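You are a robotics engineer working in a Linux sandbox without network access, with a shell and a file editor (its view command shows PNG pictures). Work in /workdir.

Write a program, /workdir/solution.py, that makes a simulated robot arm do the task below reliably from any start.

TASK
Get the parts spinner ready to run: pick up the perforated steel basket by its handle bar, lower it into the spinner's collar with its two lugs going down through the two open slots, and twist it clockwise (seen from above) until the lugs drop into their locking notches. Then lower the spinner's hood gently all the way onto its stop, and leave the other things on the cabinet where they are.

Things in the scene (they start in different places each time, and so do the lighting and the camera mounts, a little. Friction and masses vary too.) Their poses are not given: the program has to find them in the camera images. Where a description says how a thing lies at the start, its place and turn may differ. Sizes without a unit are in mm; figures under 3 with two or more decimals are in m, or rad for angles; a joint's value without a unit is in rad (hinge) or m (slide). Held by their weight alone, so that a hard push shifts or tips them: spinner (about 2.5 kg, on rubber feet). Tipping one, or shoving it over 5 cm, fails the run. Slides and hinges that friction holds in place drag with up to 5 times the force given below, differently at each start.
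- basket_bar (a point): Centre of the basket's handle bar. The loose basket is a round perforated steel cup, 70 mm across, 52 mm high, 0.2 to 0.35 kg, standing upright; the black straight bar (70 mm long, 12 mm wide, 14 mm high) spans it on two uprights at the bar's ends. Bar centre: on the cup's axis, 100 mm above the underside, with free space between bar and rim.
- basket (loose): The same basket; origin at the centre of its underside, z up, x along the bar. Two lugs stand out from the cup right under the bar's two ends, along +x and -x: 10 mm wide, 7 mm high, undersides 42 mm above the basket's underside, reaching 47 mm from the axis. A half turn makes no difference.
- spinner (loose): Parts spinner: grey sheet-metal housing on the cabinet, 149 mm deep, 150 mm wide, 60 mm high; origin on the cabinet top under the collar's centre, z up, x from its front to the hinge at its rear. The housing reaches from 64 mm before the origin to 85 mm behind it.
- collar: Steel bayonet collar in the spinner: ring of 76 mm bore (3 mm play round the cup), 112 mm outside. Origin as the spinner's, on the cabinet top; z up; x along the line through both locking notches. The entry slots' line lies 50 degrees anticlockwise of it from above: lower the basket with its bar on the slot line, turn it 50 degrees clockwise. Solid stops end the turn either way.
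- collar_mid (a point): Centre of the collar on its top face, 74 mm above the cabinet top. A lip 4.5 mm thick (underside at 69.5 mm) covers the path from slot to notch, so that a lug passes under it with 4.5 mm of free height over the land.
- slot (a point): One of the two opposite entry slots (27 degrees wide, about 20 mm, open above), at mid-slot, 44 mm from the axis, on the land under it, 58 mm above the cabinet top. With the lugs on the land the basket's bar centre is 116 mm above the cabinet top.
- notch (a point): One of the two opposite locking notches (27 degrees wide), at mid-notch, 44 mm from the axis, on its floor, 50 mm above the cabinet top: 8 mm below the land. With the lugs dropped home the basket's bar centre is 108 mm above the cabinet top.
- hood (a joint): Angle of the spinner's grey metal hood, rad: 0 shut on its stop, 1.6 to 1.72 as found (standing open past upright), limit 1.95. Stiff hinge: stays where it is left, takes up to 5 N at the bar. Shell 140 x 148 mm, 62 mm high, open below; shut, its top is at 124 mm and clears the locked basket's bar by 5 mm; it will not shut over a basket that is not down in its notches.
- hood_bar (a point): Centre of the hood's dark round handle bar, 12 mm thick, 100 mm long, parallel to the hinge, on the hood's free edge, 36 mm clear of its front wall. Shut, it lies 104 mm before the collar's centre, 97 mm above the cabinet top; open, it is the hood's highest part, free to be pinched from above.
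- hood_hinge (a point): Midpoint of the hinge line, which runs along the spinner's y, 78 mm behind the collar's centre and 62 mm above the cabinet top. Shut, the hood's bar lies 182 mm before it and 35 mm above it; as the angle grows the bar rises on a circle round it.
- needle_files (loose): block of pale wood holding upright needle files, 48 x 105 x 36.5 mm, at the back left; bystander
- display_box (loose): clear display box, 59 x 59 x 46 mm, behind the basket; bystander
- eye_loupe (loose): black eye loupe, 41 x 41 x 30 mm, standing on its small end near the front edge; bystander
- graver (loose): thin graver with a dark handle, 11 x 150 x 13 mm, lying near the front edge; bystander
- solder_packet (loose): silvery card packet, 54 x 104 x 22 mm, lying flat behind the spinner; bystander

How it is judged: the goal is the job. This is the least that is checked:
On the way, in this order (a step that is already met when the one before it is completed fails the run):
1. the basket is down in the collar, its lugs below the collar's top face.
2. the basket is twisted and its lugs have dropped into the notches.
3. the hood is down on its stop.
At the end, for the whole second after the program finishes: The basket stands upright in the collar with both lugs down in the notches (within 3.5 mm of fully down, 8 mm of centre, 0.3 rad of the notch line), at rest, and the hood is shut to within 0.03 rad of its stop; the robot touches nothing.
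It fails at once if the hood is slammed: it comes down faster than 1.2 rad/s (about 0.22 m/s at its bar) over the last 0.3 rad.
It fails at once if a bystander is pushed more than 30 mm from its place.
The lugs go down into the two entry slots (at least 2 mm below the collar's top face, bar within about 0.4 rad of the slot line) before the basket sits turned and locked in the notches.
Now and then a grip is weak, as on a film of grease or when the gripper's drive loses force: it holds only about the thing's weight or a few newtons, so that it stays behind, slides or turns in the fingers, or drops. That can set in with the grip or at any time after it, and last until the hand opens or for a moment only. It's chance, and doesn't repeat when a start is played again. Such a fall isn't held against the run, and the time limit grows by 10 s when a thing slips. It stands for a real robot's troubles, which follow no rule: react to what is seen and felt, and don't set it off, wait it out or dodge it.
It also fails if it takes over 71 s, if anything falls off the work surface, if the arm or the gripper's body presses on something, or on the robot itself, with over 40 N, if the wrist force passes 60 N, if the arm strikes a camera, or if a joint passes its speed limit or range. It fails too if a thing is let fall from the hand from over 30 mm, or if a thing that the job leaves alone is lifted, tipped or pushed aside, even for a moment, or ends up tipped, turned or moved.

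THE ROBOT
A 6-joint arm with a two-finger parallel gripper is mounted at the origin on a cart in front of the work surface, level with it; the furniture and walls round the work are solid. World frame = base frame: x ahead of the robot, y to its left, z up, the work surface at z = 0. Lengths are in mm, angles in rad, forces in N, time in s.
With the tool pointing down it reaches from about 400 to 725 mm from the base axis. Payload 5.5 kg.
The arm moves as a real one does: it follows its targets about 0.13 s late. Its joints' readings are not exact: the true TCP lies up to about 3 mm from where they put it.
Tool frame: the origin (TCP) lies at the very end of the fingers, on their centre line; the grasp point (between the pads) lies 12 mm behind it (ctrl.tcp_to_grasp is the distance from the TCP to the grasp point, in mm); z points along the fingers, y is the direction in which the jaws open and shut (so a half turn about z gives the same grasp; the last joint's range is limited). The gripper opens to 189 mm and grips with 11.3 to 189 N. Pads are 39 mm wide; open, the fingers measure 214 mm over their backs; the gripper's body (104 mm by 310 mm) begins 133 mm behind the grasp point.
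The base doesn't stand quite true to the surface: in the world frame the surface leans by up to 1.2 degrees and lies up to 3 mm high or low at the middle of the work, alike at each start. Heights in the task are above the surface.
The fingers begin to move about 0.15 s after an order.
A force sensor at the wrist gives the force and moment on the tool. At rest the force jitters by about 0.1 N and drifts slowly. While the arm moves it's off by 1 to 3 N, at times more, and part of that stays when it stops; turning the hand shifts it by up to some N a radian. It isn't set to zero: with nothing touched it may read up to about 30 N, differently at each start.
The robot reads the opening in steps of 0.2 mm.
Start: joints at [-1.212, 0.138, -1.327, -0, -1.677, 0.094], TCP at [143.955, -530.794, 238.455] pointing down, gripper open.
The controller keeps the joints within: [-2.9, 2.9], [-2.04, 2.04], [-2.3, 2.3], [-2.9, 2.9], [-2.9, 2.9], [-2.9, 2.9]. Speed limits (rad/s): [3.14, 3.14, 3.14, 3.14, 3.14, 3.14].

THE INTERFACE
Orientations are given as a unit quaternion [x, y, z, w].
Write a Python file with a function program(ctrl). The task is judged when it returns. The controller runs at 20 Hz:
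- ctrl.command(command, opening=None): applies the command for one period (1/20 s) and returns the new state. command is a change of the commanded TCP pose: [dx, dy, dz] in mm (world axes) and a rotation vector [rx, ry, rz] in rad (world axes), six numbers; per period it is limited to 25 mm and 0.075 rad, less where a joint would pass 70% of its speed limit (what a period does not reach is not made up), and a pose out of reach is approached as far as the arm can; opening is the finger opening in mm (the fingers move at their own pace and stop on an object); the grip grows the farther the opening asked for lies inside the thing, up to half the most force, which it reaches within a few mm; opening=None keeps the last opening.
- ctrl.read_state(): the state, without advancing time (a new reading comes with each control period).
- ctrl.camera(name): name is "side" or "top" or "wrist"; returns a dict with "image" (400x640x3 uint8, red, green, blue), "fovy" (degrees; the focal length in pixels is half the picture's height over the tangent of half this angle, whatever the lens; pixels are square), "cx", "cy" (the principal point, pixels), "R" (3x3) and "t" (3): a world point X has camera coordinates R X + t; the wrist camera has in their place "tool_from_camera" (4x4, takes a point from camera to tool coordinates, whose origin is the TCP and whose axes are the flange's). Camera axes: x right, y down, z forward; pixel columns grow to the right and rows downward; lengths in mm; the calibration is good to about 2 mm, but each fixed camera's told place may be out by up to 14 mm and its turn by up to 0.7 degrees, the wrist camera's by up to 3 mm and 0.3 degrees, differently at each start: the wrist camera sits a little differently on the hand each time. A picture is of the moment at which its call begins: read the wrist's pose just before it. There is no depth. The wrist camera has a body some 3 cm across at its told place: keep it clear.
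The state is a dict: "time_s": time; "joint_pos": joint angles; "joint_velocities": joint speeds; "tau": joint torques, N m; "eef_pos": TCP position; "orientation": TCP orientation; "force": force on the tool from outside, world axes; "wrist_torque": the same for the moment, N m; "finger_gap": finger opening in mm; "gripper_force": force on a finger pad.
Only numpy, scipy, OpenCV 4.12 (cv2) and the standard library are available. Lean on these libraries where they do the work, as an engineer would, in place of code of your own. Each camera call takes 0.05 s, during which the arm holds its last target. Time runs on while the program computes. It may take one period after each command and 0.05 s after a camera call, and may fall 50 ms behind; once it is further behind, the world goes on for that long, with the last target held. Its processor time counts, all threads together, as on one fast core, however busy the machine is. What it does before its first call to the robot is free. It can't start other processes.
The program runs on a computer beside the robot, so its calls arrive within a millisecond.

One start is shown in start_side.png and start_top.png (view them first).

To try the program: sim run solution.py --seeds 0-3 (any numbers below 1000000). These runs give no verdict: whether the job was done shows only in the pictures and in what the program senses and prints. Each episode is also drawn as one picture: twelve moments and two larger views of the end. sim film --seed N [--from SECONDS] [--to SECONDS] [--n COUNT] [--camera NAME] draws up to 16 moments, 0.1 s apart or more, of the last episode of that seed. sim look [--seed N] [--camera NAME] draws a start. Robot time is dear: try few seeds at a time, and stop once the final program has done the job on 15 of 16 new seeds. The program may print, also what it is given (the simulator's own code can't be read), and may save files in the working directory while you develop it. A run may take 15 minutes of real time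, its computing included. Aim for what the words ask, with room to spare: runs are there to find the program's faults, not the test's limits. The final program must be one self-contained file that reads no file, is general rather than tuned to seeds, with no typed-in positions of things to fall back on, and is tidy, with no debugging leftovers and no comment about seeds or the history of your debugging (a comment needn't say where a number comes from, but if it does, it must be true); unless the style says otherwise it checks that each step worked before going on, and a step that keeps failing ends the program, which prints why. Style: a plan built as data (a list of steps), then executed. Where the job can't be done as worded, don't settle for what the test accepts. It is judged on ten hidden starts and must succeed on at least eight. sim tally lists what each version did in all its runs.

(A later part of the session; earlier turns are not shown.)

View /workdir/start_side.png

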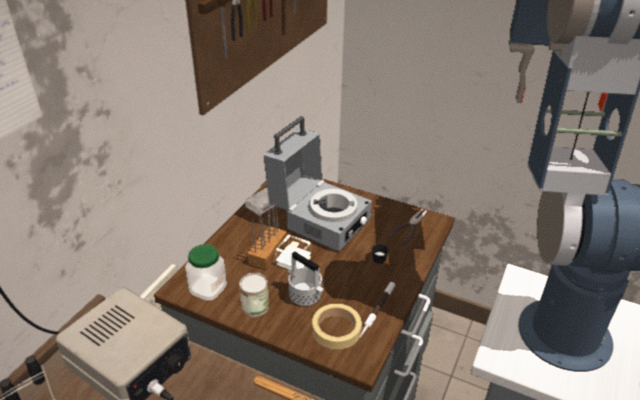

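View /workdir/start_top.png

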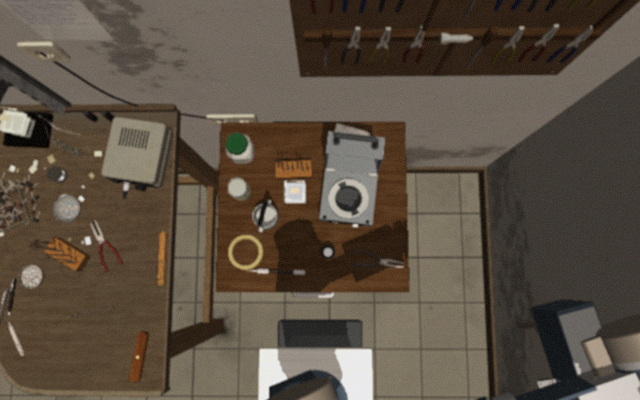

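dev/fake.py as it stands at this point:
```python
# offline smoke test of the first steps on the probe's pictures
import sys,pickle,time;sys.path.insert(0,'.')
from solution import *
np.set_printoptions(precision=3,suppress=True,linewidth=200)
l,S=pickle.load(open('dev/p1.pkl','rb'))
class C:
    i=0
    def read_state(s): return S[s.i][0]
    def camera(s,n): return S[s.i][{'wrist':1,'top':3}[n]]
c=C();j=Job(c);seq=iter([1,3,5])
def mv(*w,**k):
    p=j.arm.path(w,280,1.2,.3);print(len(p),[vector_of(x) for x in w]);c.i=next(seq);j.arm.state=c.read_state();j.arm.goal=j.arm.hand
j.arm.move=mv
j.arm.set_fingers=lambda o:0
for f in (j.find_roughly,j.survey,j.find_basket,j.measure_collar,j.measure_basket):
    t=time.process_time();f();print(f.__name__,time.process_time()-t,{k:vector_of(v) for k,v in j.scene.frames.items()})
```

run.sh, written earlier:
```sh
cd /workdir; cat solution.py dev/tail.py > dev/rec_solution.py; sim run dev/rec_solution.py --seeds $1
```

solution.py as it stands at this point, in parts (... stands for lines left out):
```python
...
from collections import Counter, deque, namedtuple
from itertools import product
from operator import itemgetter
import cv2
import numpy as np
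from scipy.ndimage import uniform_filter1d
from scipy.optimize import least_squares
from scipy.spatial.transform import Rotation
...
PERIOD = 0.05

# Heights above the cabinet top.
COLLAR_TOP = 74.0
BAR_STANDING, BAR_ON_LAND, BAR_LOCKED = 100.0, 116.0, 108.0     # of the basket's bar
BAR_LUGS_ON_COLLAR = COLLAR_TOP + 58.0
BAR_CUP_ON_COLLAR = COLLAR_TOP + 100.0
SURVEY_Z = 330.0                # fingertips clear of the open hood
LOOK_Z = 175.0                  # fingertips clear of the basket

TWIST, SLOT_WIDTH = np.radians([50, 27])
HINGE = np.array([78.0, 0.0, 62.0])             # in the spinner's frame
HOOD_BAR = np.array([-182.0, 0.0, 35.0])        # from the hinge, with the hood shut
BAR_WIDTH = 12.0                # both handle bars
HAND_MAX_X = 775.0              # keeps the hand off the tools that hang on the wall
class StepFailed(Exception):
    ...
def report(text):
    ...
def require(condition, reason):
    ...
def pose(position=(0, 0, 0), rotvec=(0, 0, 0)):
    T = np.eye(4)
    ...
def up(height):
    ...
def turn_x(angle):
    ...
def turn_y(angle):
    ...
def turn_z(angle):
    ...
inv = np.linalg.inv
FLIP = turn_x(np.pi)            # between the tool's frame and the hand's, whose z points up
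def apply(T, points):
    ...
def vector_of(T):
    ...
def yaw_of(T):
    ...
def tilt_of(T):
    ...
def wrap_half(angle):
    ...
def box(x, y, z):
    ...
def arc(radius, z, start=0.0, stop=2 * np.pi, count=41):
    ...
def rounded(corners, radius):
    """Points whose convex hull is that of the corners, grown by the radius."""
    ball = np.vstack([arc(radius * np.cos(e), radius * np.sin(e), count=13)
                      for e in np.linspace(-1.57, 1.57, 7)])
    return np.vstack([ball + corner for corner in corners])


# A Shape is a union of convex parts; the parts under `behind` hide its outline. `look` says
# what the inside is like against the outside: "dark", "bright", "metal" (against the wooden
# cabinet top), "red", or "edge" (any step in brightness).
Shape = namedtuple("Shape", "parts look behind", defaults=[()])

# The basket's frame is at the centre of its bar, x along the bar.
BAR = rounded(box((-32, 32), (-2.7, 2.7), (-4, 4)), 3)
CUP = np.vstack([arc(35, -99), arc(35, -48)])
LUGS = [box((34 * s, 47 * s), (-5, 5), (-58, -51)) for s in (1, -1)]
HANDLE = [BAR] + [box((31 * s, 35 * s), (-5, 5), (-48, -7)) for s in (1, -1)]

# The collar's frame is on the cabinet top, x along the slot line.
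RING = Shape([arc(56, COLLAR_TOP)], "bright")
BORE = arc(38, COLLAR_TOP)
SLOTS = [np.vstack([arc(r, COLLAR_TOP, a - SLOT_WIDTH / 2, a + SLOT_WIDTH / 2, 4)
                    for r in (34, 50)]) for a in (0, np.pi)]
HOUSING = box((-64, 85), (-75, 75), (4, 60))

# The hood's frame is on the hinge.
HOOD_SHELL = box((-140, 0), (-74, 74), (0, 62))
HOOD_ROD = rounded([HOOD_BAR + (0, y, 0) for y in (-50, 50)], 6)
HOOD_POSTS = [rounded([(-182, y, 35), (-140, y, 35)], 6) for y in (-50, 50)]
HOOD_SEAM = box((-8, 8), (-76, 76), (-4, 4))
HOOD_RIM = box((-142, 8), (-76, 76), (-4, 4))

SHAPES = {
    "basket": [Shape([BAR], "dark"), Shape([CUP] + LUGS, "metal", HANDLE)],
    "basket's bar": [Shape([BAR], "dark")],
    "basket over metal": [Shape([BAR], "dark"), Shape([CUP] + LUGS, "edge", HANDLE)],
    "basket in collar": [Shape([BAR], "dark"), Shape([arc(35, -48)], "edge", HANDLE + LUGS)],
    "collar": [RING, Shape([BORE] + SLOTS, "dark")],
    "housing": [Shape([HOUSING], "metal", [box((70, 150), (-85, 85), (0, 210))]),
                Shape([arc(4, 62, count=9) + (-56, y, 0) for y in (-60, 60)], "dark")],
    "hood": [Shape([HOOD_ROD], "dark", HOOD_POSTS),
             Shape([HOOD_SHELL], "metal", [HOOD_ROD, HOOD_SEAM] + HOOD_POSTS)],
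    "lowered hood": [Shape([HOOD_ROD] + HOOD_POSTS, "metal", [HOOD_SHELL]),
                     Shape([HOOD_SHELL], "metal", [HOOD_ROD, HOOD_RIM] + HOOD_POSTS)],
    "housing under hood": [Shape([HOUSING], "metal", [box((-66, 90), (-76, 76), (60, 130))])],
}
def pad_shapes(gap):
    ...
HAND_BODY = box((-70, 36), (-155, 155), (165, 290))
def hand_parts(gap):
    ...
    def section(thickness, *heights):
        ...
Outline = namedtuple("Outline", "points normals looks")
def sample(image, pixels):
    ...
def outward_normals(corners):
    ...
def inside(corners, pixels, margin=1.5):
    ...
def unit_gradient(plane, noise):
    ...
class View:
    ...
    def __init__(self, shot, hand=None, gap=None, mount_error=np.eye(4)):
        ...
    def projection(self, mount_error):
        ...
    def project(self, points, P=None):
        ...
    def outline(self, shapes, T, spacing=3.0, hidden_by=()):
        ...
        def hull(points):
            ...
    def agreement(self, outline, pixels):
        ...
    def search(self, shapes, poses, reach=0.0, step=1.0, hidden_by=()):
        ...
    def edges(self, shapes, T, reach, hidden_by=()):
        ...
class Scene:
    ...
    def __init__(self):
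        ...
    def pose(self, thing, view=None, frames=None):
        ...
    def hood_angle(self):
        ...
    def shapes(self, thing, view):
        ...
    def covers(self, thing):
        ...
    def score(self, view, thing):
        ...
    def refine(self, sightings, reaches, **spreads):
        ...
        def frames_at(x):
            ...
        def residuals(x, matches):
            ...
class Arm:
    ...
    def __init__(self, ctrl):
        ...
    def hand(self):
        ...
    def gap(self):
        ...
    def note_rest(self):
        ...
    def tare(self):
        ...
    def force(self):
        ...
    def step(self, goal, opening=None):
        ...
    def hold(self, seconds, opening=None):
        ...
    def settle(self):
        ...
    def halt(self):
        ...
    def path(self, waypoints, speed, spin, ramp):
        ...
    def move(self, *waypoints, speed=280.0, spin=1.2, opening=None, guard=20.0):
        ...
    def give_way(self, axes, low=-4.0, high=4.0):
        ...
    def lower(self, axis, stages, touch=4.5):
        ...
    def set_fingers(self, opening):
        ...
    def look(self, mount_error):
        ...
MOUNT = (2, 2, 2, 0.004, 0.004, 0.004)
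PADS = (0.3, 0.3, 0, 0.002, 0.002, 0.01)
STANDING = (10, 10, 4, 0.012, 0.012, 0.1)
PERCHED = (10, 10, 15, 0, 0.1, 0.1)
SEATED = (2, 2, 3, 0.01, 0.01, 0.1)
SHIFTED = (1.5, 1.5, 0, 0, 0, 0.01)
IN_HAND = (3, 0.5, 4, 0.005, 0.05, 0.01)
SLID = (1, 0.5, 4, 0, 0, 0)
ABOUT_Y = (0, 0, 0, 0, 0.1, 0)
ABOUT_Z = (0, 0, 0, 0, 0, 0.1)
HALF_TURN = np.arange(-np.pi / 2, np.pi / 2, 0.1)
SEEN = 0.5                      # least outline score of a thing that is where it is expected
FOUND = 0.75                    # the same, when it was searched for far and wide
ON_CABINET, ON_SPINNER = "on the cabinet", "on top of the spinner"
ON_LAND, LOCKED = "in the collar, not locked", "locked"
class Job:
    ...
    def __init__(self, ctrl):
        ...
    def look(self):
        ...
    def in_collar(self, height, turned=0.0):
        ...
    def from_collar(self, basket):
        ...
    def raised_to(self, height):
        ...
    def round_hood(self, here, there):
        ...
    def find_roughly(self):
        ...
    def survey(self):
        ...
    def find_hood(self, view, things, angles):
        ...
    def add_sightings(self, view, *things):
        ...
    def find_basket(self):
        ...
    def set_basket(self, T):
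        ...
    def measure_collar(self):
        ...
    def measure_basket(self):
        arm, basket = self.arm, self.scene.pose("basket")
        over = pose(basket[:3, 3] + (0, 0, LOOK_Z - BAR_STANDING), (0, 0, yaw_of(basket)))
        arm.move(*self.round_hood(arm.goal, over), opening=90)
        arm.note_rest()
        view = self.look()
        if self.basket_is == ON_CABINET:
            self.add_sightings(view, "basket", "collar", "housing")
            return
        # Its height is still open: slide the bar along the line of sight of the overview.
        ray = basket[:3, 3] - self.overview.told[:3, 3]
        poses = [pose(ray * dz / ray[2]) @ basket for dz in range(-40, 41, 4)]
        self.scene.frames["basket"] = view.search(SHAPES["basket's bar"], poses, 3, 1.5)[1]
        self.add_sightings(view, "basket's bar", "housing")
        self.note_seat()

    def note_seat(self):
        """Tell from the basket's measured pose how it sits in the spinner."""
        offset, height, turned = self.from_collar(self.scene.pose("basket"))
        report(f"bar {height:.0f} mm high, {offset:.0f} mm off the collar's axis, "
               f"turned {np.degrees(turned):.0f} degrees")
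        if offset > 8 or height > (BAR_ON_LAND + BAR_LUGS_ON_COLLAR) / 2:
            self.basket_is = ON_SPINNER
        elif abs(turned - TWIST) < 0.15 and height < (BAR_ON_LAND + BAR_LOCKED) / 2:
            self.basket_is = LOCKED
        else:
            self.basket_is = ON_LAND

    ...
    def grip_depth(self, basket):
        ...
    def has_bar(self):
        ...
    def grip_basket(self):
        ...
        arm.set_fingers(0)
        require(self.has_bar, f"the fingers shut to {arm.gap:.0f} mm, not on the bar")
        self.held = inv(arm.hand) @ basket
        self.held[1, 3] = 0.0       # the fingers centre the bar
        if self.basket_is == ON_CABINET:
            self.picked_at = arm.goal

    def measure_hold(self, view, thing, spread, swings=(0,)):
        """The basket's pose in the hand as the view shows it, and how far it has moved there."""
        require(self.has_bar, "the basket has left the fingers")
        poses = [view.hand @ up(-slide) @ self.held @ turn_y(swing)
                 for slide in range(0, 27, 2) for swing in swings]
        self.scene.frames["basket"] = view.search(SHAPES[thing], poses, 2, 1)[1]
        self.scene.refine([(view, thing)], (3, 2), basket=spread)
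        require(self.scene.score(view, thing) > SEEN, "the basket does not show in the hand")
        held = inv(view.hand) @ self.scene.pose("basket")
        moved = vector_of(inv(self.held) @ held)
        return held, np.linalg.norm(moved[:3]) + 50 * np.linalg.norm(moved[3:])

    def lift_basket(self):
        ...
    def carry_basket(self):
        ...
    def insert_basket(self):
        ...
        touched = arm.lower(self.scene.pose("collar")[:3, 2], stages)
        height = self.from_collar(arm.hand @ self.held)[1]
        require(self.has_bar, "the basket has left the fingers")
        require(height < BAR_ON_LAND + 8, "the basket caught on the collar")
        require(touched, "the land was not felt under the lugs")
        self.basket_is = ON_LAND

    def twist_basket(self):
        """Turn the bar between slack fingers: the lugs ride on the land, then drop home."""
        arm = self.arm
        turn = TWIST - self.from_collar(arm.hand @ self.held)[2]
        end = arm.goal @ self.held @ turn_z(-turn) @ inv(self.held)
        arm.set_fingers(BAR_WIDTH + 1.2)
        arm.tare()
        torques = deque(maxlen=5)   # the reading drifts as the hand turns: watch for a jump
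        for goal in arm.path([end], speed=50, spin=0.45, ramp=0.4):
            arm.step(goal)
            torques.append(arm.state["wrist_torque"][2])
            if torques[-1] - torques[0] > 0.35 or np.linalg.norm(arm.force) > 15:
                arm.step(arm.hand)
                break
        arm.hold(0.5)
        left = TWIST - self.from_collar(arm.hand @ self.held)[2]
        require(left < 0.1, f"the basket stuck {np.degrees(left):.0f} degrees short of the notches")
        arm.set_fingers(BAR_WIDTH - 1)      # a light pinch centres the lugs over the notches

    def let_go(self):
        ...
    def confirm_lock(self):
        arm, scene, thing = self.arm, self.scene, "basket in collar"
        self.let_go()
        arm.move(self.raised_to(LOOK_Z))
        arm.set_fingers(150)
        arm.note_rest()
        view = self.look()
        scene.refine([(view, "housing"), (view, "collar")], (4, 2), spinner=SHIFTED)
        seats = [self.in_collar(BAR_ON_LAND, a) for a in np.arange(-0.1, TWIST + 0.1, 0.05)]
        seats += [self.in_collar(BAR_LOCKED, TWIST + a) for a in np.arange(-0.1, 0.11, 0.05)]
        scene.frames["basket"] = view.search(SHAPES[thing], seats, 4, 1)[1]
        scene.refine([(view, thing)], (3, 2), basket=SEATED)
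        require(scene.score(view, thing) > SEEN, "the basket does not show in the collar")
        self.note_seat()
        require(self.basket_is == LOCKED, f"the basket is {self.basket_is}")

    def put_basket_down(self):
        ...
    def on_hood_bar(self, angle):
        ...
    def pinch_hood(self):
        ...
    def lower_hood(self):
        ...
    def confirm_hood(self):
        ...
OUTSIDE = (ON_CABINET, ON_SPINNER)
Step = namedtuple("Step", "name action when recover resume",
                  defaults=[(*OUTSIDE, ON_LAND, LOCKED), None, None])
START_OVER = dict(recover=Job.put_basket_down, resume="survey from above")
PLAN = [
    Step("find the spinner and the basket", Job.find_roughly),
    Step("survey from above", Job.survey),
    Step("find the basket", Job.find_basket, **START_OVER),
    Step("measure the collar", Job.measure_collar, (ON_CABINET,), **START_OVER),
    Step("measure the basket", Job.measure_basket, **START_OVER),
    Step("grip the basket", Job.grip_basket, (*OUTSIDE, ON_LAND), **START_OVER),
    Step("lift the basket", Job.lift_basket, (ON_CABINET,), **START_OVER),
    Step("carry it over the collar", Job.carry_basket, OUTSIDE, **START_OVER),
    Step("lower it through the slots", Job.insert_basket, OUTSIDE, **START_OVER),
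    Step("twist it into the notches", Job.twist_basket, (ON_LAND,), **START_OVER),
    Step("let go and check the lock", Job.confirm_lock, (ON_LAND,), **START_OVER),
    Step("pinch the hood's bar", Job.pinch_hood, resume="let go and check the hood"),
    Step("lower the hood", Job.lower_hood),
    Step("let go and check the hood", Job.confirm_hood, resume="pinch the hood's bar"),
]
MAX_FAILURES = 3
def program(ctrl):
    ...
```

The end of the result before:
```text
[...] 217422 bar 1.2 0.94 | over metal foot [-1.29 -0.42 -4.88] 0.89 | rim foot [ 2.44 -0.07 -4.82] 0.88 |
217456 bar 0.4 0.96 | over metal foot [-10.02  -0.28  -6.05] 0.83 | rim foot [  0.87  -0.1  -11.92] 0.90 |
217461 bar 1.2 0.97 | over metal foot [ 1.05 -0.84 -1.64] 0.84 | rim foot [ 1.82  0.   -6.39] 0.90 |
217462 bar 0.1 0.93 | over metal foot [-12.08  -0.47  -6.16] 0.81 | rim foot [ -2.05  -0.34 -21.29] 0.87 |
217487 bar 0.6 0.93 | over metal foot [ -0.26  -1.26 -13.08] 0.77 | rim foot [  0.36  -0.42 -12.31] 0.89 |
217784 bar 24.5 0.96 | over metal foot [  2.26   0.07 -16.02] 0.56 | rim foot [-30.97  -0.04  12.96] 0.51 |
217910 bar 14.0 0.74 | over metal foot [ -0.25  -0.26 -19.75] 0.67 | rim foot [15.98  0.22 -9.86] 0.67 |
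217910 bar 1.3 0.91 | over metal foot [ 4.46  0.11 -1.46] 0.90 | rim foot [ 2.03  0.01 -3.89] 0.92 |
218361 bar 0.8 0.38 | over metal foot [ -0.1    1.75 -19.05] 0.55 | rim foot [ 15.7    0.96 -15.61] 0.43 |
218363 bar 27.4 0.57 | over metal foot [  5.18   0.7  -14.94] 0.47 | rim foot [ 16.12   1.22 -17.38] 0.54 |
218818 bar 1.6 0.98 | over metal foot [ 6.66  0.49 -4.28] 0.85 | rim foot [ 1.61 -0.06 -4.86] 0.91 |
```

```bash
cd /workdir; python3 - <<'E'
s=open('solution.py').read()
def rep(a,b):
    global s
    assert s.count(a)==1,(s.count(a),a)
    s=s.replace(a,b)
def sect(a,b,new):
    global s
    i=s.index(a);j=s.index(b,i);s=s[:i]+new+s[j:]
rep('''    "basket over metal": [Shape([BAR], "dark"), Shape([CUP] + LUGS, "edge", HANDLE)],
''','')
sect('    def measure_hold','    def twist_basket','''    def measure_hold(self, thing, spread):
        """The basket's pose in the hand as it is seen now, and how far it has moved there."""
        require(self.has_bar, "the basket has left the fingers")
        view = self.look()
        slid = [view.hand @ up(-slide) @ self.held for slide in range(0, 27, 2)]
        self.scene.frames["basket"] = view.search(SHAPES[thing], slid)[1]
        self.scene.refine([(view, thing)], (3, 2), basket=spread)
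        require(self.scene.score(view, thing) > SEEN, "the basket does not show in the hand")
        held = inv(view.hand) @ self.scene.pose("basket")
        moved = vector_of(inv(self.held) @ held)
        return held, np.linalg.norm(moved[:3]) + 50 * np.linalg.norm(moved[3:])

    def lift_basket(self):
        """Raise the basket a little, where a fall does no harm, and see that it came along."""
        self.arm.move(up(14) @ self.arm.goal, speed=80)
        self.held, moved = self.measure_hold("basket", IN_HAND)
        require(moved < 6, "the basket slides in the fingers")

    def carry_basket(self):
        """Carry it high enough to clear the collar even if it slides, then see if it did.

        Against the steel collar only the black bar stands out well enough to be measured.
        """
        arm, hover = self.arm, self.in_collar(BAR_CARRIED)
        risen = self.raised_to((hover @ inv(self.held))[2, 3])
        arm.move(risen, *self.round_hood(risen, hover @ inv(self.held)), speed=250, spin=1.4)
        arm.tare()
        held, moved = self.measure_hold("basket's bar", SLID)
        if moved > 4:
            report(f"the basket has slid {moved:.0f} mm in the fingers")
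            self.held = held
            arm.move(hover @ inv(held), speed=100)

    def insert_basket(self):
        """Lower the basket onto the land, slowly wherever it might meet the collar."""
        arm = self.arm
        levels = [BAR_CARRIED, BAR_CUP_ON_COLLAR + 7, BAR_CUP_ON_COLLAR - 5, BAR_LUGS_ON_COLLAR + 6,
                  BAR_LUGS_ON_COLLAR - 4, BAR_ON_LAND + 4, BAR_ON_LAND - 7]
        speeds = [30, 12, 30, 12, 18, 7]
        touched = arm.lower(self.scene.pose("collar")[:3, 2], zip(-np.diff(levels), speeds))
        height = self.from_collar(arm.hand @ self.held)[1]
        require(self.has_bar, "the basket has left the fingers")
        require(height < BAR_ON_LAND + 8, f"the basket caught with its bar {height:.0f} mm high")
        require(touched, "the land was not felt under the lugs")
        self.basket_is = ON_LAND

''')
rep('''SURVEY_Z = ''','''BAR_CARRIED = BAR_CUP_ON_COLLAR + 22.0
SURVEY_Z = ''')
rep('''        if offset > 8 or height > (BAR_ON_LAND + BAR_LUGS_ON_COLLAR) / 2:
            self.basket_is = ON_SPINNER
        elif abs(turned - TWIST) < 0.15 and height < (BAR_ON_LAND + BAR_LOCKED) / 2:
            self.basket_is = LOCKED
        else:
            self.basket_is = ON_LAND
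''','''        down = offset < 8 and height < (BAR_ON_LAND + BAR_LUGS_ON_COLLAR) / 2
        self.basket_is = ON_LAND if down else ON_SPINNER
        return down and abs(turned - TWIST) < 0.15 and height < (BAR_ON_LAND + BAR_LOCKED) / 2
''')
rep('''"""Tell from the basket's measured pose how it sits in the spinner."""''','''"""Note from its measured pose how the basket sits. Returns whether it looks locked."""''')
rep('''        self.note_seat()
        require(self.basket_is == LOCKED, f"the basket is {self.basket_is}")
''','''        require(self.note_seat(), "the lugs are not down in the notches")
        self.basket_is = LOCKED
''')
rep('''        self.add_sightings(view, "basket's bar", "housing")
''','''        self.add_sightings(view, "basket's bar", "housing")
''')
open('solution.py','w').write(s)
E
awk 'length>100' solution.py; python3 dev/fake.py >/dev/null && bash dev/run.sh 104-105 | grep -vE "^ +[0-9.]+ s  |printed"; python3 dev/show.py -1 12.2 17.5 3
```

```text
seed 104: ran (37.59 s, 1.34 s of it while the program computed)
  peaks (forces smoothed over 0.04 s; joint_speed as a share of its limit): {'wrist_N': 18.91, 'joint_speed': 0.39}
             bar 107 mm high, 1 mm off the collar's axis, turned 50 degrees
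             it took about 6 N; the stop was felt
             the hood is seen at -0.016 rad
    Done: the basket is locked and the hood is shut.
    dev/rec/219037_2688.pkl spinner [ 498.361 -114.118   -2.819   -0.009    0.014   -0.117] slot 30.0 mount [ 2.798 -1.742  1.752 -0.002 -0.005  0.007]
seed 105: ran (38.42 s, 1.37 s of it while the program computed)
  peaks (forces smoothed over 0.04 s; joint_speed as a share of its limit): {'wrist_N': 14.31, 'joint_speed': 0.42}
             bar 107 mm high, 0 mm off the collar's axis, turned 51 degrees
             it took about 6 N; the stop was felt
             the hood is seen at -0.014 rad
    Done: the basket is locked and the hood is shut.
    dev/rec/219039_2689.pkl spinner [ 482.593 -128.937   -2.365   -0.009    0.009   -0.003] slot 30.1 mount [-0.535  0.465  2.017  0.    -0.003  0.013]
seed 104 drawn, picture: /workdir/pics/film_37_104.png
seed 105 drawn, picture: /workdir/pics/film_37_105.png
2 run
12.22 [ 483.01 -121.01  178.6 ] [ 0.91 -5.68 -2.98] yaw 31.4 F [0. 0. 0.] T 0.00 gap 11.4 gf 94
12.37 [ 483.42 -125.91  177.28] [ 0.5  -0.78 -1.65] yaw 30.3 F [ 1.31  2.33 -1.4 ] T 0.02 gap 11.4 gf 94
12.52 [ 483.61 -126.8   176.6 ] [ 0.31  0.11 -0.98] yaw 30.2 F [ 1.19  2.62 -1.35] T 0.01 gap 11.4 gf 94
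12.72 [ 485.02 -127.41  176.21] [-1.13  0.68 -5.09] yaw 30.1 F [ 0.55  2.7  -1.09] T 0.01 gap 11.4 gf 94
12.87 [ 487.62 -127.96  174.62] [-3.78  1.19 -8.  ] yaw 30.1 F [ 1.79  2.29 -0.01] T 0.02 gap 11.4 gf 94
13.02 [ 485.78 -127.78  168.3 ] [-1.98  0.97 -6.18] yaw 30.1 F [ 1.04  2.58 -1.35] T 0.01 gap 11.4 gf 94
13.17 [ 484.56 -127.65  162.8 ] [-0.79  0.82 -3.38] yaw 30.1 F [ 0.82  3.22 -1.72] T 0.03 gap 11.4 gf 94
13.32 [ 484.03 -127.6   159.94] [-0.28  0.74 -2.32] yaw 30.1 F [ 1.39  2.44 -1.07] T 0.03 gap 11.4 gf 94
13.47 [ 483.84 -127.58  157.92] [-0.1   0.71 -2.09] yaw 30.1 F [ 0.79  2.48 -0.72] T 0.02 gap 11.4 gf 94
13.62 [ 483.74 -127.58  156.02] [-0.02  0.7  -2.  ] yaw 30.1 F [ 1.21  2.78 -0.44] T 0.02 gap 11.4 gf 94
13.77 [ 483.75 -127.08  154.11] [-0.05  0.18 -1.89] yaw 30.1 F [ 1.17  2.8  -1.18] T 0.02 gap 11.4 gf 94
13.92 [ 483.72 -127.08  152.29] [-0.04  0.16 -1.87] yaw 30.1 F [ 1.23  3.22 -1.23] T 0.03 gap 11.4 gf 94
14.07 [ 483.71 -127.08  150.49] [-0.03  0.14 -1.86] yaw 30.1 F [ 0.53  2.66 -0.61] T 0.02 gap 11.4 gf 94
14.22 [ 483.73 -127.08  147.92] [-0.1   0.1  -3.72] yaw 30.1 F [ 0.84  3.27 -0.52] T 0.03 gap 11.4 gf 94
14.37 [ 483.66 -127.06  143.7 ] [-0.08  0.05 -3.93] yaw 30.1 F [ 1.1   3.1  -1.17] T 0.01 gap 11.4 gf 94
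14.52 [ 483.57 -127.26  139.27] [-0.02  0.2  -3.93] yaw 30.1 F [ 0.88  2.25 -1.13] T 0.02 gap 11.4 gf 94
14.67 [ 483.52 -127.33  134.85] [-0.01  0.23 -3.94] yaw 30.1 F [ 0.52  2.41 -0.57] T 0.02 gap 11.4 gf 94
14.82 [ 483.49 -127.33  130.43] [-0.03  0.2  -3.95] yaw 30.1 F [ 1.03  2.44 -1.29] T 0.02 gap 11.4 gf 94
14.97 [ 483.46 -127.34  126.  ] [-0.04  0.16 -3.95] yaw 30.1 F [ 1.12  2.39 -0.69] T 0.01 gap 11.4 gf 94
15.12 [ 483.42 -127.36  121.57] [-0.04  0.14 -3.95] yaw 30.1 F [ 1.21  2.27 -1.39] T 0.01 gap 11.4 gf 94
15.27 [ 483.34 -127.38  117.92] [ 0.02  0.15 -2.06] yaw 30.1 F [ 1.48  2.84 -0.85] T 0.04 gap 11.4 gf 94
15.42 [ 483.37 -127.4   115.95] [-0.02  0.15 -1.85] yaw 30.1 F [ 0.88  2.91 -0.96] T 0.03 gap 11.4 gf 94
15.57 [ 483.37 -127.42  114.18] [-0.04  0.15 -1.85] yaw 30.1 F [ 1.5   2.45 -0.99] T 0.02 gap 11.4 gf 94
15.72 [ 483.35 -127.43  112.4 ] [-0.03  0.15 -1.84] yaw 30.1 F [ 0.8   2.67 -0.94] T 0.02 gap 11.4 gf 94
15.87 [ 483.33 -127.44  110.63] [-0.03  0.15 -1.83] yaw 30.1 F [ 0.98  2.4  -1.08] T 0.02 gap 11.4 gf 94
16.02 [ 483.31 -127.46  108.86] [-0.03  0.14 -2.12] yaw 30.1 F [ 1.03  2.42 -0.53] T 0.02 gap 11.4 gf 94
16.17 [ 483.3  -127.48  106.59] [-0.04  0.14 -2.51] yaw 30.1 F [ 1.27  2.34 -1.14] T 0.00 gap 11.4 gf 94
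16.32 [ 483.26 -127.5   103.94] [-0.03  0.14 -2.54] yaw 30.1 F [ 0.81  3.12 -1.42] T 0.02 gap 11.4 gf 94
16.47 [ 483.23 -127.52  101.28] [-0.02  0.14 -2.  ] yaw 30.1 F [ 1.15  2.26 -1.08] T 0.02 gap 11.4 gf 94
16.62 [ 483.19 -127.53   99.54] [ 0.01  0.14 -1.29] yaw 30.1 F [ 1.11  2.83 -1.62] T 0.02 gap 11.4 gf 94
16.77 [ 483.21 -127.54   98.47] [-0.02  0.14 -1.25] yaw 30.1 F [ 1.35  3.29 -0.94] T 0.04 gap 11.4 gf 94
16.92 [ 483.21 -127.55   97.44] [-0.03  0.14 -1.25] yaw 30.1 F [ 1.41  2.61 -0.55] T 0.01 gap 11.4 gf 94
17.07 [ 483.2  -127.56   96.4 ] [-0.02  0.14 -1.24] yaw 30.1 F [ 0.83  2.55 -0.86] T 0.02 gap 11.4 gf 94
17.22 [ 483.18 -127.57   95.37] [-0.02  0.14 -1.24] yaw 30.1 F [ 1.59  2.61 -0.97] T 0.01 gap 11.4 gf 94
17.37 [ 483.17 -127.58   94.34] [-0.02  0.14 -1.24] yaw 30.1 F [ 1.25  2.52 -1.01] T 0.02 gap 11.4 gf 94
```

```bash
cd /workdir; sim run solution.py --seeds 200-207 > dev/b.txt; grep -vE "^ +[0-9.]+ s  |printed" dev/b.txt
```

```text
seed 200: ran (47.77 s, 1.72 s of it while the program computed)
  peaks (forces smoothed over 0.04 s; joint_speed as a share of its limit): {'wrist_N': 21.01, 'joint_speed': 0.4}
             failed: the basket slides in the fingers
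             bar 107 mm high, 1 mm off the collar's axis, turned 51 degrees
             it took about 6 N; the stop was felt
             the hood is seen at -0.017 rad
    Done: the basket is locked and the hood is shut.
seed 201: ran (37.89 s, 1.24 s of it while the program computed)
  peaks (forces smoothed over 0.04 s; joint_speed as a share of its limit): {'wrist_N': 18.7, 'joint_speed': 0.4}
             bar 106 mm high, 1 mm off the collar's axis, turned 51 degrees
             it took about 5 N; the stop was felt
             the hood is seen at -0.017 rad
    Done: the basket is locked and the hood is shut.
seed 202: ran (38.35 s, 1.35 s of it while the program computed)
  peaks (forces smoothed over 0.04 s; joint_speed as a share of its limit): {'wrist_N': 16.41, 'joint_speed': 0.42}
             bar 107 mm high, 1 mm off the collar's axis, turned 50 degrees
             it took about 5 N; the stop was felt
             the hood is seen at -0.016 rad
    Done: the basket is locked and the hood is shut.
seed 203: ran (37.62 s, 1.22 s of it while the program computed)
  peaks (forces smoothed over 0.04 s; joint_speed as a share of its limit): {'wrist_N': 20.61, 'joint_speed': 0.4}
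             bar 107 mm high, 1 mm off the collar's axis, turned 51 degrees
             it took about 5 N; the stop was felt
             the hood is seen at -0.017 rad
    Done: the basket is locked and the hood is shut.
seed 204: ran (37.35 s, 1.2 s of it while the program computed)
  peaks (forces smoothed over 0.04 s; joint_speed as a share of its limit): {'wrist_N': 18.37, 'joint_speed': 0.39}
             bar 107 mm high, 2 mm off the collar's axis, turned 51 degrees
             it took about 5 N; the stop was felt
             the hood is seen at -0.016 rad
    Done: the basket is locked and the hood is shut.
seed 205: ran (38.08 s, 1.33 s of it while the program computed)
  peaks (forces smoothed over 0.04 s; joint_speed as a share of its limit): {'wrist_N': 19.36, 'joint_speed': 0.4}
             bar 107 mm high, 1 mm off the collar's axis, turned 50 degrees
             it took about 5 N; the stop was felt
             the hood is seen at -0.021 rad
    Done: the basket is locked and the hood is shut.
seed 206: ran (39.17 s, 1.52 s of it while the program computed)
  peaks (forces smoothed over 0.04 s; joint_speed as a share of its limit): {'wrist_N': 19.61, 'joint_speed': 0.41}
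             bar 108 mm high, 2 mm off the collar's axis, turned 50 degrees
             it took about 6 N; the stop was felt
             the hood is seen at -0.017 rad
    Done: the basket is locked and the hood is shut.
seed 207: ran (38.68 s, 1.27 s of it while the program computed)
  peaks (forces smoothed over 0.04 s; joint_speed as a share of its limit): {'wrist_N': 22.47, 'joint_speed': 0.39}
             bar 108 mm high, 2 mm off the collar's axis, turned 50 degrees
             it took about 5 N; the stop was felt
             the hood is seen at -0.023 rad
    Done: the basket is locked and the hood is shut.
seed 200 drawn, picture: /workdir/pics/film_45_200.png
seed 201 drawn, picture: /workdir/pics/film_45_201.png
seed 202 drawn, picture: /workdir/pics/film_45_202.png
seed 203 drawn, picture: /workdir/pics/film_45_203.png
seed 204 drawn, picture: /workdir/pics/film_45_204.png
seed 205 drawn, picture: /workdir/pics/film_45_205.png
seed 206 drawn, picture: /workdir/pics/film_45_206.png
seed 207 drawn, picture: /workdir/pics/film_45_207.png
8 run
```

```bash
cd /workdir; sim run solution.py --seeds 208-215 > dev/c.txt; grep -vE "^ +[0-9.]+ s  |printed" dev/c.txt
```

```text
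seed 208: ran (38.71 s, 1.31 s of it while the program computed)
  peaks (forces smoothed over 0.04 s; joint_speed as a share of its limit): {'wrist_N': 15.11, 'joint_speed': 0.55}
             bar 107 mm high, 1 mm off the collar's axis, turned 50 degrees
             it took about 5 N; the stop was felt
             the hood is seen at -0.016 rad
    Done: the basket is locked and the hood is shut.
seed 209: ran (38.88 s, 1.33 s of it while the program computed)
  peaks (forces smoothed over 0.04 s; joint_speed as a share of its limit): {'wrist_N': 17.77, 'joint_speed': 0.4}
             bar 107 mm high, 1 mm off the collar's axis, turned 50 degrees
             it took about 6 N; the stop was felt
             the hood is seen at -0.016 rad
    Done: the basket is locked and the hood is shut.
seed 210: ran (37.58 s, 1.27 s of it while the program computed)
  peaks (forces smoothed over 0.04 s; joint_speed as a share of its limit): {'wrist_N': 17.19, 'joint_speed': 0.39}
             bar 107 mm high, 1 mm off the collar's axis, turned 50 degrees
             it took about 5 N; the stop was felt
             the hood is seen at -0.021 rad
    Done: the basket is locked and the hood is shut.
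seed 211: ran (38.98 s, 1.23 s of it while the program computed)
  peaks (forces smoothed over 0.04 s; joint_speed as a share of its limit): {'wrist_N': 19.6, 'joint_speed': 0.4}
             bar 107 mm high, 2 mm off the collar's axis, turned 50 degrees
             it took about 6 N; the stop was felt
             the hood is seen at -0.019 rad
    Done: the basket is locked and the hood is shut.
seed 212: ran (37.65 s, 1.3 s of it while the program computed)
  peaks (forces smoothed over 0.04 s; joint_speed as a share of its limit): {'wrist_N': 18.02, 'joint_speed': 0.39}
             bar 107 mm high, 2 mm off the collar's axis, turned 50 degrees
             it took about 5 N; the stop was felt
             the hood is seen at -0.003 rad
    Done: the basket is locked and the hood is shut.
seed 213: ran (39.03 s, 0.93 s of it while the program computed)
  peaks (forces smoothed over 0.04 s; joint_speed as a share of its limit): {'wrist_N': 15.59, 'joint_speed': 0.39}
             bar 107 mm high, 1 mm off the collar's axis, turned 50 degrees
             it took about 5 N; the stop was felt
             the hood is seen at -0.012 rad
    Done: the basket is locked and the hood is shut.
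seed 214: ran (38.24 s, 0.99 s of it while the program computed)
  peaks (forces smoothed over 0.04 s; joint_speed as a share of its limit): {'wrist_N': 18.7, 'joint_speed': 0.58}
             bar 107 mm high, 1 mm off the collar's axis, turned 51 degrees
             it took about 6 N; the stop was felt
             the hood is seen at -0.015 rad
    Done: the basket is locked and the hood is shut.
seed 215: ran (37.94 s, 1.59 s of it while the program computed)
  peaks (forces smoothed over 0.04 s; joint_speed as a share of its limit): {'wrist_N': 20.14, 'joint_speed': 0.38}
             bar 108 mm high, 2 mm off the collar's axis, turned 50 degrees
             it took about 5 N; the stop was felt
             the hood is seen at -0.020 rad
    Done: the basket is locked and the hood is shut.
seed 208 drawn, picture: /workdir/pics/film_53_208.png
seed 209 drawn, picture: /workdir/pics/film_53_209.png
seed 210 drawn, picture: /workdir/pics/film_53_210.png
seed 211 drawn, picture: /workdir/pics/film_53_211.png
seed 212 drawn, picture: /workdir/pics/film_53_212.png
seed 213 drawn, picture: /workdir/pics/film_53_213.png
seed 214 drawn, picture: /workdir/pics/film_53_214.png
seed 215 drawn, picture: /workdir/pics/film_53_215.png
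8 run
```

```bash
cd /workdir; python3 - <<'E'
import cv2,numpy as np,glob
ims=[]
for s in range(200,216):
    im=cv2.imread(glob.glob(f'pics/film_*_{s}.png')[0]);im=(255*(im/255.)**.7).astype(np.uint8)
    a=im[85:215,60:230];b=im[535:665,960:1130];w=cv2.resize(im[740:1050,0:400],(168,130),interpolation=cv2.INTER_AREA)
    t=cv2.resize(np.hstack([a,b,w]),None,fx=1.3,fy=1.3,interpolation=cv2.INTER_CUBIC);cv2.putText(t,str(s),(3,16),0,.6,(0,255,255),2);ims.append(t)
ims+=[ims[0]*0]*2
cv2.imwrite('dev/v.png',np.vstack([np.hstack(ims[i:i+3]) for i in range(0,18,3)]))
E
sim tally solution.py | tail -12; grep -nE "seed|debug|TODO|open\(" solution.py
```

View /workdir/dev/v.png

View /workdir/pics/film_53_212.png

```text
version 5, dev/rec_solution.py: 6 runs, on seeds 2-7; peak wrist force 20 N, highest fall 1 mm, largest shift of a thing to be left alone 0 mm
version 6, dev/rec_solution.py: 8 runs, on seeds 8-15; peak wrist force 21 N, highest fall 0 mm, largest shift of a thing to be left alone 0 mm
version 7, dev/inj_400.py: 1 runs, on seeds 16; peak wrist force 5 N, highest fall 56 mm, largest shift of a thing to be left alone 4 mm
version 8, dev/inj_150.py: 1 runs, on seeds 17; peak wrist force 5 N, highest fall 20 mm, largest shift of a thing to be left alone 0 mm
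version 9, dev/inj_110.py: 1 runs, on seeds 18; peak wrist force 32 N, highest fall 8 mm, largest shift of a thing to be left alone 0 mm
version 10, dev/inj_60.py: 1 runs, on seeds 19; peak wrist force 30 N, highest fall 0 mm, largest shift of a thing to be left alone 0 mm
version 11, dev/inj_a.py: 1 runs, on seeds 18; peak wrist force 18 N, highest fall 15 mm, largest shift of a thing to be left alone 0 mm
version 12, dev/inj_b.py: 2 runs, on seeds 19-20; peak wrist force 16 N, highest fall 63 mm, largest shift of a thing to be left alone 0 mm
version 13, solution.py: 8 runs, on seeds 100-107; peak wrist force 18 N, highest fall 0 mm, largest shift of a thing to be left alone 0 mm
version 14, dev/rec1.py: 1 runs, on seeds 101; peak wrist force 8 N, highest fall 0 mm, largest shift of a thing to be left alone 0 mm
version 15, dev/rec_solution.py: 2 runs, on seeds 104-105; peak wrist force 19 N, highest fall 0 mm, largest shift of a thing to be left alone 0 mm
version 16, solution.py as it stands: 16 runs, on seeds 200-215; peak wrist force 22 N, highest fall 2 mm, largest shift of a thing to be left alone 0 mm
```

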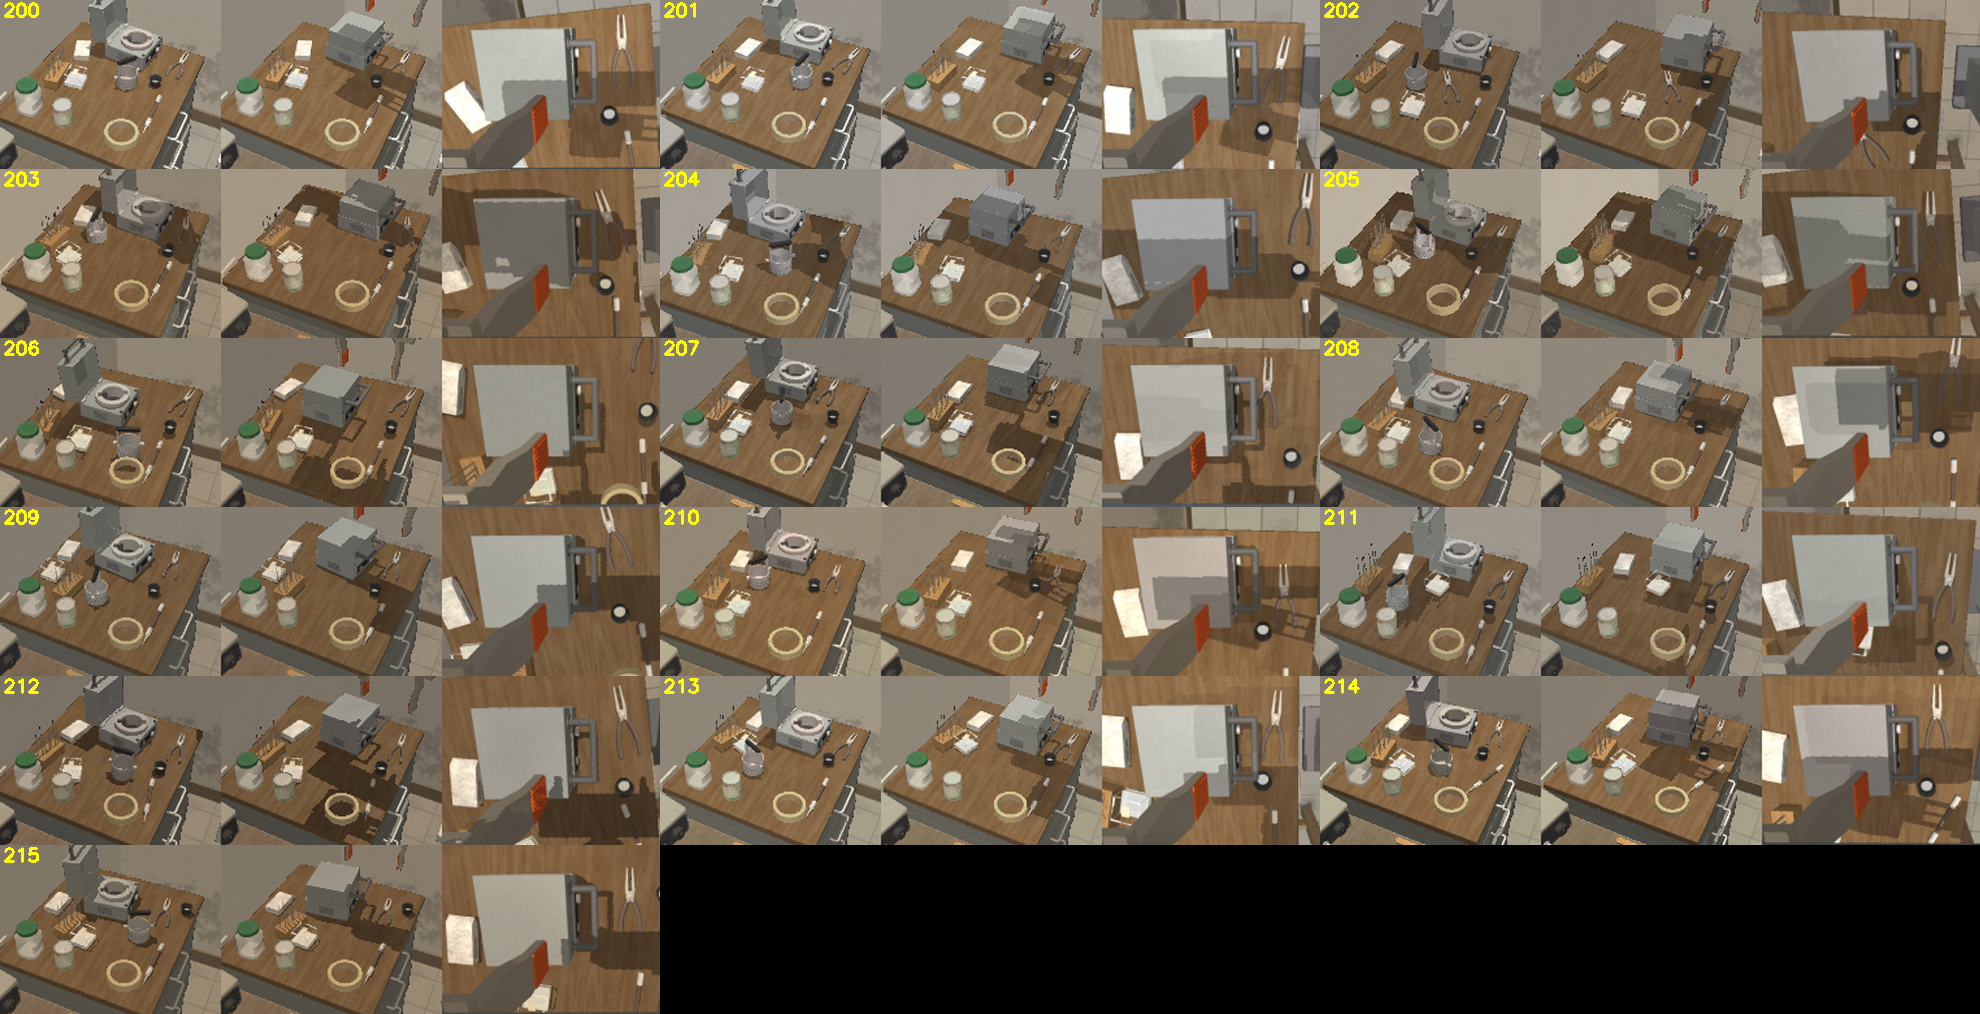

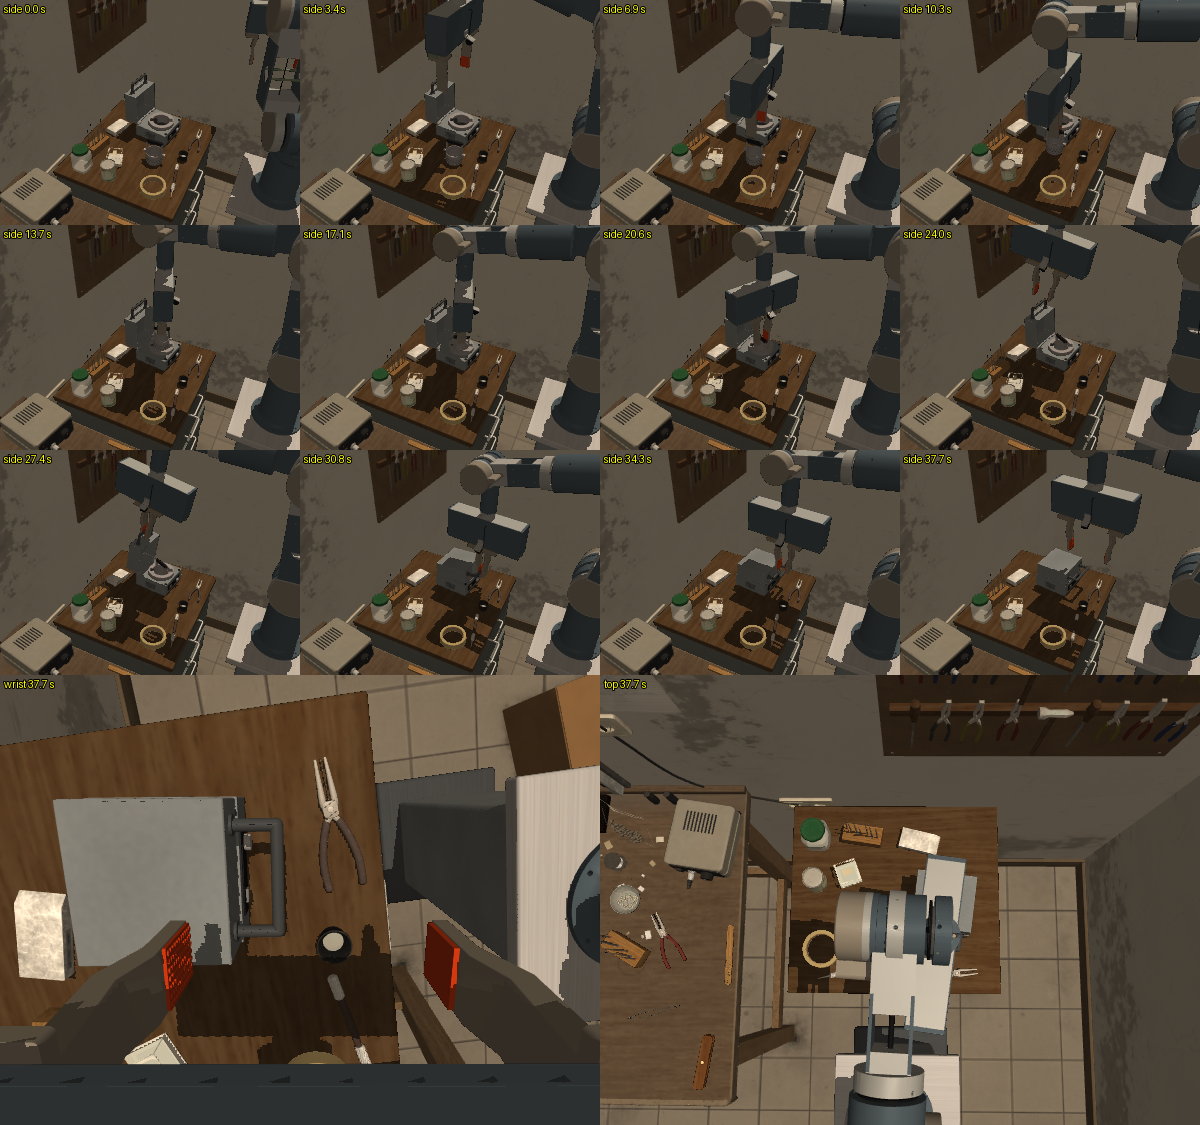

